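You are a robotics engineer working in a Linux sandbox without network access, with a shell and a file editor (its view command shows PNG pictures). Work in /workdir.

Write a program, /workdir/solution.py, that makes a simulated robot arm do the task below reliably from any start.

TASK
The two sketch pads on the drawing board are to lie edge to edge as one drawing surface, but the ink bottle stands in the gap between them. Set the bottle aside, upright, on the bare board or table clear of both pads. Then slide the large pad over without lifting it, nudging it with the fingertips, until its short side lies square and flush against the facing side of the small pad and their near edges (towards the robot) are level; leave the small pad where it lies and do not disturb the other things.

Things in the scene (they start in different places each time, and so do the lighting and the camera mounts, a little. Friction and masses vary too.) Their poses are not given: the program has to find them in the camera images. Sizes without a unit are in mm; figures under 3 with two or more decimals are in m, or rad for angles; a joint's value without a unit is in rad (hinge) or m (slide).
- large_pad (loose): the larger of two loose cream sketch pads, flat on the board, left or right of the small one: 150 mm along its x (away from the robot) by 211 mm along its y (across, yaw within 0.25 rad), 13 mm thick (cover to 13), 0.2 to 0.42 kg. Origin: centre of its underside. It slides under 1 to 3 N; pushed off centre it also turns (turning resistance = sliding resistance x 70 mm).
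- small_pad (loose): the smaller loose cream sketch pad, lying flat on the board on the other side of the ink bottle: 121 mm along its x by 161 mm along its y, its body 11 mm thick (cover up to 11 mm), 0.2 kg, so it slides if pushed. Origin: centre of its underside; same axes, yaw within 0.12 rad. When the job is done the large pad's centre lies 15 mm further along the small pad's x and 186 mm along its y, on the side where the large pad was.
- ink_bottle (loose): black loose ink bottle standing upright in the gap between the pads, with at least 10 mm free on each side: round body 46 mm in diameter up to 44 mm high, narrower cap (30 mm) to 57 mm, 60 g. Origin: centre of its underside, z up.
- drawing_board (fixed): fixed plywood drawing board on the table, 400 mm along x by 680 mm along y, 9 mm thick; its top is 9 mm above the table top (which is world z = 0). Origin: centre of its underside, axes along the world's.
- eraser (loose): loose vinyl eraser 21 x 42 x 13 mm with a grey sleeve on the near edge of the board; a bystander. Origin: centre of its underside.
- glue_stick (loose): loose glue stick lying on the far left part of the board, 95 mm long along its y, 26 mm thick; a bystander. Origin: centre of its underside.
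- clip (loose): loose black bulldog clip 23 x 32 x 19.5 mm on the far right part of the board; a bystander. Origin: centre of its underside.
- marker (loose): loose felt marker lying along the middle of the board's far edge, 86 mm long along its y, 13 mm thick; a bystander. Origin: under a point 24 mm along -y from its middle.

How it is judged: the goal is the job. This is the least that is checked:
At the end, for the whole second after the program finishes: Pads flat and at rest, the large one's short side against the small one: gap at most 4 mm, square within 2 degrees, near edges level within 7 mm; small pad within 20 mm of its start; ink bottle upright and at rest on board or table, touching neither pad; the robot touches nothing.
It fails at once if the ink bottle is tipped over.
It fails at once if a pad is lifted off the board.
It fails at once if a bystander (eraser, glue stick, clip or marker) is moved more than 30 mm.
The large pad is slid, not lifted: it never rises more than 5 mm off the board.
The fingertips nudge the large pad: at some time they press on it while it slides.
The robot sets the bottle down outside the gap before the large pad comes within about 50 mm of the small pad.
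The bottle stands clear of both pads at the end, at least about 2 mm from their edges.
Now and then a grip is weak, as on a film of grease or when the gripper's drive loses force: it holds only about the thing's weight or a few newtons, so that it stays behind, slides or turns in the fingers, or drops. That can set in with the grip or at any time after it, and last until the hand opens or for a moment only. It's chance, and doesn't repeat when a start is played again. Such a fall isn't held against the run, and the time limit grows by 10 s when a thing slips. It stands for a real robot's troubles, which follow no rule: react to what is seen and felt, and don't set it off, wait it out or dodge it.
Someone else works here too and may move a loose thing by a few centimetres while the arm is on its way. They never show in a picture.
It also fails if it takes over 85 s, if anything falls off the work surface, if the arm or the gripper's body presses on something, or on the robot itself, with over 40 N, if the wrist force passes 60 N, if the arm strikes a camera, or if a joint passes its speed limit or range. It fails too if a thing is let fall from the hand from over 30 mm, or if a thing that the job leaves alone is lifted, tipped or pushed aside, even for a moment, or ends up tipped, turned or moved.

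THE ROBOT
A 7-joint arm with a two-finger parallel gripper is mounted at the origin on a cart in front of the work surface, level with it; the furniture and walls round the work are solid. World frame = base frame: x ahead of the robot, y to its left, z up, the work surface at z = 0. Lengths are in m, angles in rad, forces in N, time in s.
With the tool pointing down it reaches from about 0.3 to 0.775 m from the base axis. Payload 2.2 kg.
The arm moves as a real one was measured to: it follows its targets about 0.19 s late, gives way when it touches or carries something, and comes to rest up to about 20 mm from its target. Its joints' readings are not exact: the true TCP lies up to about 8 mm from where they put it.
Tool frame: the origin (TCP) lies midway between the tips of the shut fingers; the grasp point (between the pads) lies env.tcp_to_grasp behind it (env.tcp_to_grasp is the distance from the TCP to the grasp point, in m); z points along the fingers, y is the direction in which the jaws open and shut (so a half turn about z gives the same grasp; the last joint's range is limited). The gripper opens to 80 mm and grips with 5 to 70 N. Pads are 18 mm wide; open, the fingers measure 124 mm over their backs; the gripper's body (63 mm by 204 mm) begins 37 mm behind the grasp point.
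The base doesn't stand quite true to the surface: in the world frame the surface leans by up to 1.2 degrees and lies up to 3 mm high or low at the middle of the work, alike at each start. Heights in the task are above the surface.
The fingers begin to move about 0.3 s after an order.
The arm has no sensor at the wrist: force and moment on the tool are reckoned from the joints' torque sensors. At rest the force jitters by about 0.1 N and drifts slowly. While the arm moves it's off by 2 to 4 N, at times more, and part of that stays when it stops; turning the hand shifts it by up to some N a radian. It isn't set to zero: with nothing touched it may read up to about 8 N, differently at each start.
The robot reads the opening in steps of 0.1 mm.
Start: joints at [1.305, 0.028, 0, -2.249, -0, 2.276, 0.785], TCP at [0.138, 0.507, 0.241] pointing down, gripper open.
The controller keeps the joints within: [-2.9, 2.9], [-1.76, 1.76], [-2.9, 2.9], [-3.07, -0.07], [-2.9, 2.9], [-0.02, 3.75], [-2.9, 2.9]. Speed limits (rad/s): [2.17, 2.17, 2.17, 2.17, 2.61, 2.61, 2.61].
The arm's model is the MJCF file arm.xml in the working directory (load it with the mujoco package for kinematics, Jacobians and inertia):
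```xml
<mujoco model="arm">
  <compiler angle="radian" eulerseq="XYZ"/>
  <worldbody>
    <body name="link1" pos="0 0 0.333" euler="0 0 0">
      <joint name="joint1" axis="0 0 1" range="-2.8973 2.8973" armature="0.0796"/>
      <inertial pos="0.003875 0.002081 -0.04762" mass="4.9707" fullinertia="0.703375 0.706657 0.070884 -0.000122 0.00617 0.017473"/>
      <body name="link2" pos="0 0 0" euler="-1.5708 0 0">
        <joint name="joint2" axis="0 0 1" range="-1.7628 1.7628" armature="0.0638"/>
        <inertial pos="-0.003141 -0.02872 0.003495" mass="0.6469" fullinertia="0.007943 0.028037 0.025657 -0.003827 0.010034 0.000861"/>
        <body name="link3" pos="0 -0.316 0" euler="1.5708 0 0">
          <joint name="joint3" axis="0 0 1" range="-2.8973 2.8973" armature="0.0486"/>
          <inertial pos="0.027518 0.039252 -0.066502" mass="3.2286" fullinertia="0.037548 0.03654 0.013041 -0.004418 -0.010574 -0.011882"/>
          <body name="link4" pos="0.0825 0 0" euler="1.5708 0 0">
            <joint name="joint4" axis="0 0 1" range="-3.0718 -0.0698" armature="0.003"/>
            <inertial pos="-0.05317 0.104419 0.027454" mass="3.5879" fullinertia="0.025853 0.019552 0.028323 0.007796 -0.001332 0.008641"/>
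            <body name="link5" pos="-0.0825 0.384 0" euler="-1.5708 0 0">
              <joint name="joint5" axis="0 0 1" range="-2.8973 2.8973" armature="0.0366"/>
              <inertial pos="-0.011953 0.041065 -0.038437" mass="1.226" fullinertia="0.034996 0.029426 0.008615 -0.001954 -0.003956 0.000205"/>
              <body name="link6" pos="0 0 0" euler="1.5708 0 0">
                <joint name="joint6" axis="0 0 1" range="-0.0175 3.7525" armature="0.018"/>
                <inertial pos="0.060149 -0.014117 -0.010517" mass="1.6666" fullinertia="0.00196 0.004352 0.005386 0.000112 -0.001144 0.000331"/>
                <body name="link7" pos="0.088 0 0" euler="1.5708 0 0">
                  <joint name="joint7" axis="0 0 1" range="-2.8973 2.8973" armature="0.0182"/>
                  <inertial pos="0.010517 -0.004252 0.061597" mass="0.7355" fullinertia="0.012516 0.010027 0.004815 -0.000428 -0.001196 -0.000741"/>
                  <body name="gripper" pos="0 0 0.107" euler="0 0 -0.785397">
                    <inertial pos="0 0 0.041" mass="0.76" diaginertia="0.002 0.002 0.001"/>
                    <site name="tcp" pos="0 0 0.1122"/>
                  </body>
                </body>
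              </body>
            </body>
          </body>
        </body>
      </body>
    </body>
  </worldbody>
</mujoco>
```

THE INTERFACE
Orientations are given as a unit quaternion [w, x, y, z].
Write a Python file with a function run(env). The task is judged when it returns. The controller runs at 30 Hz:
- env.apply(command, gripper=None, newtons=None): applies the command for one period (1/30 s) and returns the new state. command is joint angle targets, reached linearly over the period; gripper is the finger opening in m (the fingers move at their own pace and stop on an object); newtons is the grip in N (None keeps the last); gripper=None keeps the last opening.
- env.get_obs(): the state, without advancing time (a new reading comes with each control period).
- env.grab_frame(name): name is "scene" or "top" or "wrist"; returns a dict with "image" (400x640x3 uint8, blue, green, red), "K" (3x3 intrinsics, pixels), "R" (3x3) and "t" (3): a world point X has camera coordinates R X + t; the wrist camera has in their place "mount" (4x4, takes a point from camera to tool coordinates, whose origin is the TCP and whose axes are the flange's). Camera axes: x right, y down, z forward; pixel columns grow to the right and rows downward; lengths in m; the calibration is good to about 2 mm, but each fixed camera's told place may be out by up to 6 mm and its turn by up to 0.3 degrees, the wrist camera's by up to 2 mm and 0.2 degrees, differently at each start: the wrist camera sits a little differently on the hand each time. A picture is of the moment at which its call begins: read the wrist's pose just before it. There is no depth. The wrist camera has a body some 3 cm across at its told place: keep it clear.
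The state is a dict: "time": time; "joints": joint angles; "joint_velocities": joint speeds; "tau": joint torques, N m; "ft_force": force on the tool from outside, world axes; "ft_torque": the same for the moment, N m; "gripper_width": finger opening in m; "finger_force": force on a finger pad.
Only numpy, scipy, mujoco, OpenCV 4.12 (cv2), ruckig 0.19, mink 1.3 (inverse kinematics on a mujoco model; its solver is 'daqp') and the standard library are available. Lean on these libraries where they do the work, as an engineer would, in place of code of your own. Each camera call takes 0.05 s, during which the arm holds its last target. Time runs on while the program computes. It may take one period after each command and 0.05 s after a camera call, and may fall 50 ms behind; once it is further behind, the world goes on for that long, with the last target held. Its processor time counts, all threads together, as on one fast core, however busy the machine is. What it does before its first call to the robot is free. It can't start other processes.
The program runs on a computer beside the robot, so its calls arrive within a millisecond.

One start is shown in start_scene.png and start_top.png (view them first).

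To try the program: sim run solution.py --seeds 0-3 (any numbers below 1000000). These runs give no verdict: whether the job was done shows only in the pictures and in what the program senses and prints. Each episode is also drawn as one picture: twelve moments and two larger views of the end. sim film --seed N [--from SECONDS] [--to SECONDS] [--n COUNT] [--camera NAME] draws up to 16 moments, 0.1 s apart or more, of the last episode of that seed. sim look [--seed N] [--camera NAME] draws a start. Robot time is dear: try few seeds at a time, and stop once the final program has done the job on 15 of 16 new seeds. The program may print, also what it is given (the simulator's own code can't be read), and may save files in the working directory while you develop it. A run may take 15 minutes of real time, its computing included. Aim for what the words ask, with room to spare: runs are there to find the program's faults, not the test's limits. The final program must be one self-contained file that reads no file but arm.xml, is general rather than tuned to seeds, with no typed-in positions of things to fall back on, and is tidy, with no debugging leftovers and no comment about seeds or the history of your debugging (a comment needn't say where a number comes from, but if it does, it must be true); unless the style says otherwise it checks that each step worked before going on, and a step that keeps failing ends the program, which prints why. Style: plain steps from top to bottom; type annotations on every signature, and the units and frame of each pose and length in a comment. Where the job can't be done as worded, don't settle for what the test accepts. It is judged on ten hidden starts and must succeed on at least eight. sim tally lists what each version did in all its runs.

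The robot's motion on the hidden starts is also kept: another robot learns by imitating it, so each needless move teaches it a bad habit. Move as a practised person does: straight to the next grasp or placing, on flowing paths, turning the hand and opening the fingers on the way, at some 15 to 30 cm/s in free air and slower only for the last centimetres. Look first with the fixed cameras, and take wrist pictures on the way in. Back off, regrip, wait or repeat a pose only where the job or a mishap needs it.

View /workdir/start_scene.png

View /workdir/start_top.png

```bash
cd /workdir; ls -la; sim --help; sim run --help; sim look --help; sim film --help; nproc; python -V
```

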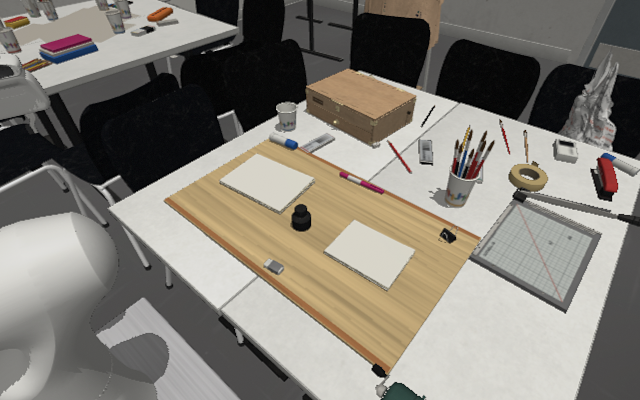

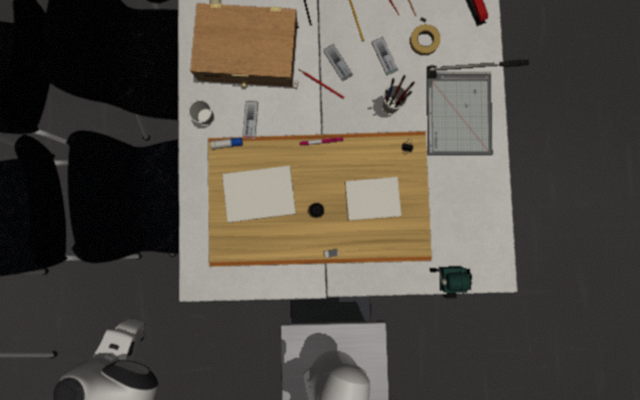

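```text
total 720
drwxr-xr-x  3 agent agent   4096 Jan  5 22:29 .
drwxr-xr-x 23 root  root    4096 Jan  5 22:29 ..
-rw-r--r--  1 agent agent   2543 Jan  1  1970 arm.xml
drwxr-xr-x  2 agent agent   4096 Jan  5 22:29 pics
-rw-r--r--  1 agent agent 359846 Jan  1  1970 start_scene.png
-rw-r--r--  1 agent agent 359512 Jan  1  1970 start_top.png
usage: sim [-h] {run,look,film,tally} ...

positional arguments:
  {run,look,film,tally}

options:
  -h, --help            show this help message and exit
usage: sim run [-h] [--seeds SEEDS] [--film] program

positional arguments:
  program

options:
  -h, --help     show this help message and exit
  --seeds SEEDS
  --film
usage: sim look [-h] [--seed SEED] [--camera CAMERA]

options:
  -h, --help       show this help message and exit
  --seed SEED
  --camera CAMERA
usage: sim film [-h] [--seed SEED] [--from START] [--to STOP] [--n N]
                [--camera CAMERA]

options:
  -h, --help       show this help message and exit
  --seed SEED
  --from START
  --to STOP
  --n N
  --camera CAMERA
4
Python 3.13.15
```

```bash
cd /workdir; for s in 0 1 2 3 4 5 6 7 8 9 10 11; do sim look --seed $s --camera top; done; sim look --seed 1 --camera wrist; sim look --seed 1 --camera scene; ls pics; sim tally
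```

```text
picture: /workdir/pics/look_1.png
picture: /workdir/pics/look_2.png
picture: /workdir/pics/look_3.png
picture: /workdir/pics/look_4.png
picture: /workdir/pics/look_5.png
picture: /workdir/pics/look_6.png
picture: /workdir/pics/look_7.png
picture: /workdir/pics/look_8.png
picture: /workdir/pics/look_9.png
picture: /workdir/pics/look_10.png
picture: /workdir/pics/look_11.png
picture: /workdir/pics/look_12.png
picture: /workdir/pics/look_13.png
picture: /workdir/pics/look_14.png
look_1.png
look_10.png
look_11.png
look_12.png
look_13.png
look_14.png
look_2.png
look_3.png
look_4.png
look_5.png
look_6.png
look_7.png
look_8.png
look_9.png
no runs yet
```

```bash
cd /workdir; python -c "
import cv2,numpy as np
ims=[cv2.imread(f'pics/look_{i}.png') for i in range(1,13)]
print(ims[0].shape)
ims=[cv2.resize(i[90:310,160:480],None,fx=1.6,fy=1.6,interpolation=cv2.INTER_CUBIC) for i in ims]
cv2.imwrite('m.png',np.vstack([np.hstack(ims[i*3:i*3+3]) for i in range(4)]))"
```

View /workdir/m.png

View /workdir/pics/look_13.png

```text
(400, 640, 3)
```

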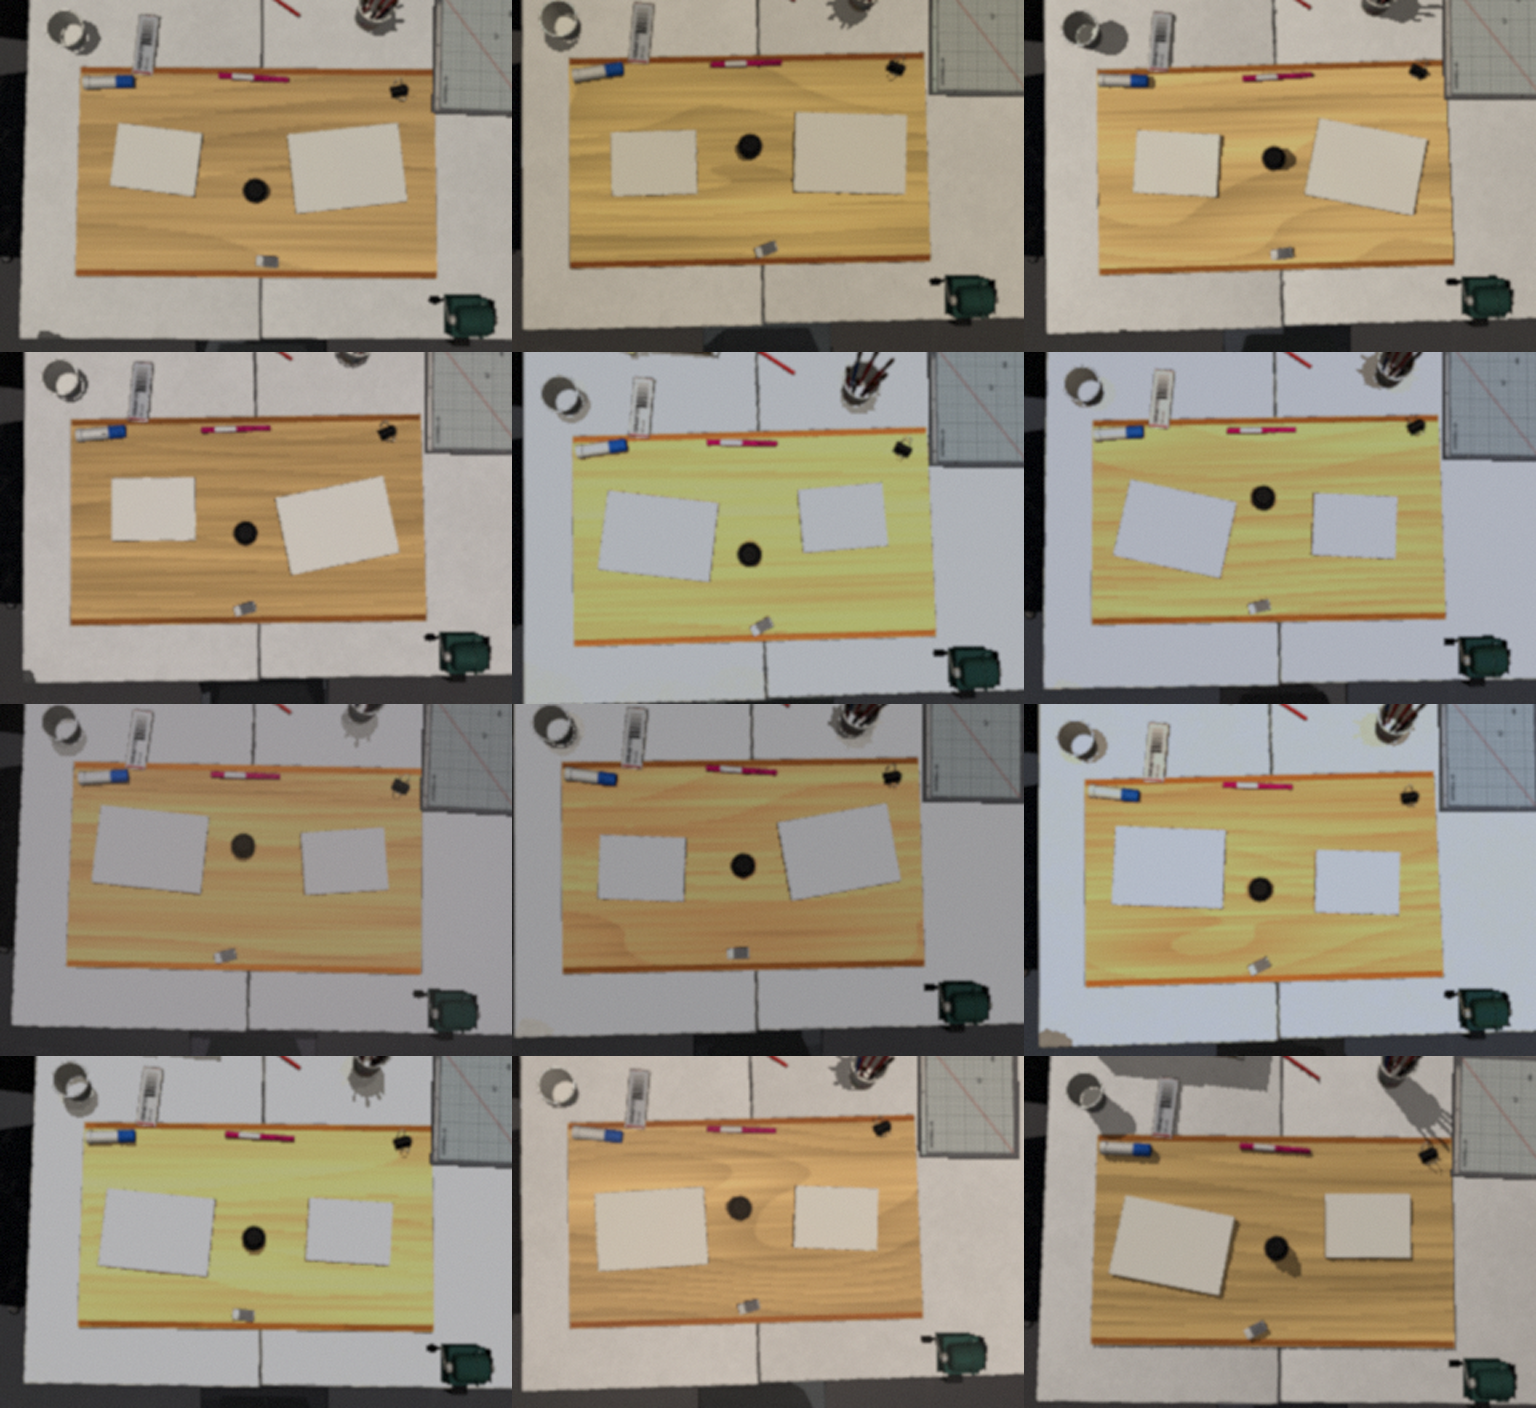

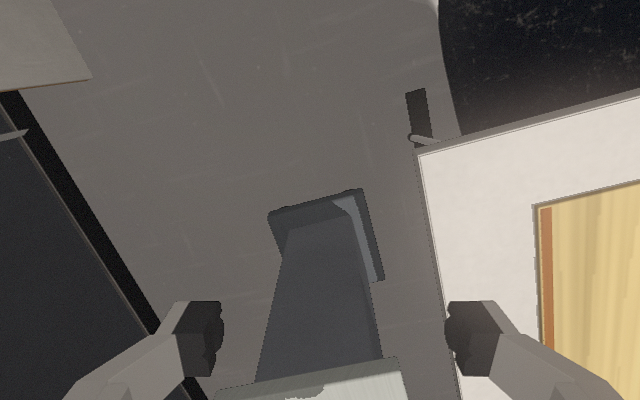

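```bash
cd /workdir; mkdir -p data; cat > probe.py <<'E'
import pickle,numpy as np,os,time
def run(env):
    np.set_printoptions(precision=4,suppress=True)
    o=env.get_obs(); print(o, env.tcp_to_grasp)
    f={n:env.grab_frame(n) for n in('top','scene','wrist')}
    f['top2']=env.grab_frame('top')
    for n in ('top','scene','wrist'):
        print(n,{k:v for k,v in f[n].items() if k!='image'})
        if 'R' in f[n]: print('pos',-np.array(f[n]['R']).T@f[n]['t'])
    pickle.dump(f,open(f'data/probe_{int(f["top"]["image"].sum())}.pkl','wb'))
E
sim run probe.py --seeds 4-6; ls data
```

```text
seed 4: ran (1.5 s)
  peaks (forces smoothed over 0.04 s; joint_speed as a share of its limit): {'wrist_N': 0.05, 'joint_speed': 0.0}
  printed:
    {'time': 0.0, 'joints': array([ 1.3049,  0.0311,  0.0001, -2.2488,  0.    ,  2.2764,  0.7853]), 'joint_velocities': array([-0.0011, -0.0016, -0.0014,  0.001 ,  0.0015, -0.0018, -0.0001]), 'tau': array([ -1.322 , -30.4824,  -1.3137,  22.4542,  -0.2483,   3.0342,
            -0.3015]), 'ft_force': array([-4.1978, -1.2025, -0.7804]), 'ft_torque': array([-0.1316,  0.645 , -0.2517]), 'finger_force': 0.0, 'gripper_width': 0.08052000000000001} 0.0088
    top {'K': array([[443.4098,   0.    , 313.8581],
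           [  0.    , 443.4098, 192.1183],
           [  0.    ,   0.    ,   1.    ]]), 'R': array([[-0.033 , -0.9994,  0.0073],
           [-0.9953,  0.0322, -0.091 ],
           [ 0.0907, -0.0103, -0.9958]]), 't': array([0.0413, 0.5617, 1.2953])}
    pos [0.443  0.0366 1.3407]
    scene {'K': array([[359.1071,   0.    , 321.8279],
           [  0.    , 359.1071, 202.278 ],
           [  0.    ,   0.    ,   1.    ]]), 'R': array([[ 0.6483, -0.7613,  0.013 ],
           [-0.5271, -0.461 , -0.714 ],
           [ 0.5495,  0.456 , -0.7001]]), 't': array([-0.3398,  0.3235,  0.591 ])}
    pos [ 0.066  -0.3791  0.6491]
    wrist {'K': array([[321.6748,   0.    , 318.741 ],
           [  0.    , 321.6748, 198.3852],
           [  0.    ,   0.    ,   1.    ]]), 'mount': array([[ 0.    , -0.9297, -0.3683,  0.0807],
           [ 1.    ,  0.0001, -0.0002, -0.0074],
           [ 0.0003, -0.3683,  0.9297, -0.0921],
           [ 0.    ,  0.    ,  0.    ,  1.    ]])}
seed 5: ran (1.5 s)
  peaks (forces smoothed over 0.04 s; joint_speed as a share of its limit): {'wrist_N': 0.05, 'joint_speed': 0.0}
  printed:
    {'time': 0.0, 'joints': array([ 1.3049,  0.0311,  0.0001, -2.2489,  0.    ,  2.2763,  0.7853]), 'joint_velocities': array([-0.0018, -0.0033,  0.0015,  0.0001,  0.0018, -0.0059, -0.0024]), 'tau': array([  0.1053, -30.5978,   0.1492,  22.3853,   0.7602,   3.0953,
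             0.3293]), 'ft_force': array([-0.4212, -1.7706, -0.6441]), 'ft_torque': array([-0.4924,  0.0023,  0.3215]), 'finger_force': 0.0, 'gripper_width': 0.08052000000000001} 0.0088
    top {'K': array([[443.4098,   0.    , 313.8581],
           [  0.    , 443.4098, 192.1183],
           [  0.    ,   0.    ,   1.    ]]), 'R': array([[-0.0199, -0.9998,  0.0037],
           [-0.9951,  0.0194, -0.0968],
           [ 0.0967, -0.0056, -0.9953]]), 't': array([0.04  , 0.5469, 1.3238])}
    pos [0.417  0.0368 1.3704]
    scene {'K': array([[359.1071,   0.    , 321.8279],
           [  0.    , 359.1071, 202.278 ],
           [  0.    ,   0.    ,   1.    ]]), 'R': array([[ 0.6344, -0.773 , -0.0003],
           [-0.5079, -0.4166, -0.754 ],
           [ 0.5827,  0.4784, -0.6569]]), 't': array([-0.3279,  0.3477,  0.554 ])}
    pos [ 0.0618 -0.3737  0.626 ]
    wrist {'K': array([[321.6748,   0.    , 318.741 ],
           [  0.    , 321.6748, 198.3852],
           [  0.    ,   0.    ,   1.    ]]), 'mount': array([[ 0.    , -0.9297, -0.3683,  0.0807],
           [ 1.    ,  0.0001, -0.0002, -0.0074],
           [ 0.0003, -0.3683,  0.9297, -0.0921],
           [ 0.    ,  0.    ,  0.    ,  1.    ]])}
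seed 6: ran (1.5 s)
  peaks (forces smoothed over 0.04 s; joint_speed as a share of its limit): {'wrist_N': 0.05, 'joint_speed': 0.0}
  printed:
    {'time': 0.0, 'joints': array([ 1.3049,  0.0311,  0.0001, -2.2489, -0.    ,  2.2764,  0.7854]), 'joint_velocities': array([ 0.0003, -0.0019, -0.0009,  0.0013,  0.0008, -0.0021,  0.0002]), 'tau': array([ -0.3405, -29.3244,  -0.3175,  19.839 ,   0.5243,   1.6765,
             0.2618]), 'ft_force': array([-0.101 ,  2.9711,  0.167 ]), 'ft_torque': array([ 0.4141, -0.0011,  0.2882]), 'finger_force': 0.0, 'gripper_width': 0.08052000000000001} 0.0088
    top {'K': array([[443.4098,   0.    , 313.8581],
           [  0.    , 443.4098, 192.1183],
           [  0.    ,   0.    ,   1.    ]]), 'R': array([[ 0.0239, -0.9997, -0.0009],
           [-0.9962, -0.0237, -0.0833],
           [ 0.0832,  0.0029, -0.9965]]), 't': array([0.0092, 0.5378, 1.3312])}
    pos [0.4248 0.0181 1.3714]
    scene {'K': array([[359.1071,   0.    , 321.8279],
           [  0.    , 359.1071, 202.278 ],
           [  0.    ,   0.    ,   1.    ]]), 'R': array([[ 0.6428, -0.7661, -0.0044],
           [-0.5266, -0.4376, -0.7288],
           [ 0.5564,  0.4708, -0.6847]]), 't': array([-0.3297,  0.3486,  0.5808])}
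    pos [ 0.0723 -0.3734  0.6502]
    wrist {'K': array([[321.6748,   0.    , 318.741 ],
           [  0.    , 321.6748, 198.3852],
           [  0.    ,   0.    ,   1.    ]]), 'mount': array([[ 0.    , -0.9297, -0.3683,  0.0807],
           [ 1.    ,  0.0001, -0.0002, -0.0074],
           [ 0.0003, -0.3683,  0.9297, -0.0921],
           [ 0.    ,  0.    ,  0.    ,  1.    ]])}
3 run
probe_59799397.pkl
probe_66710932.pkl
probe_68066126.pkl
```

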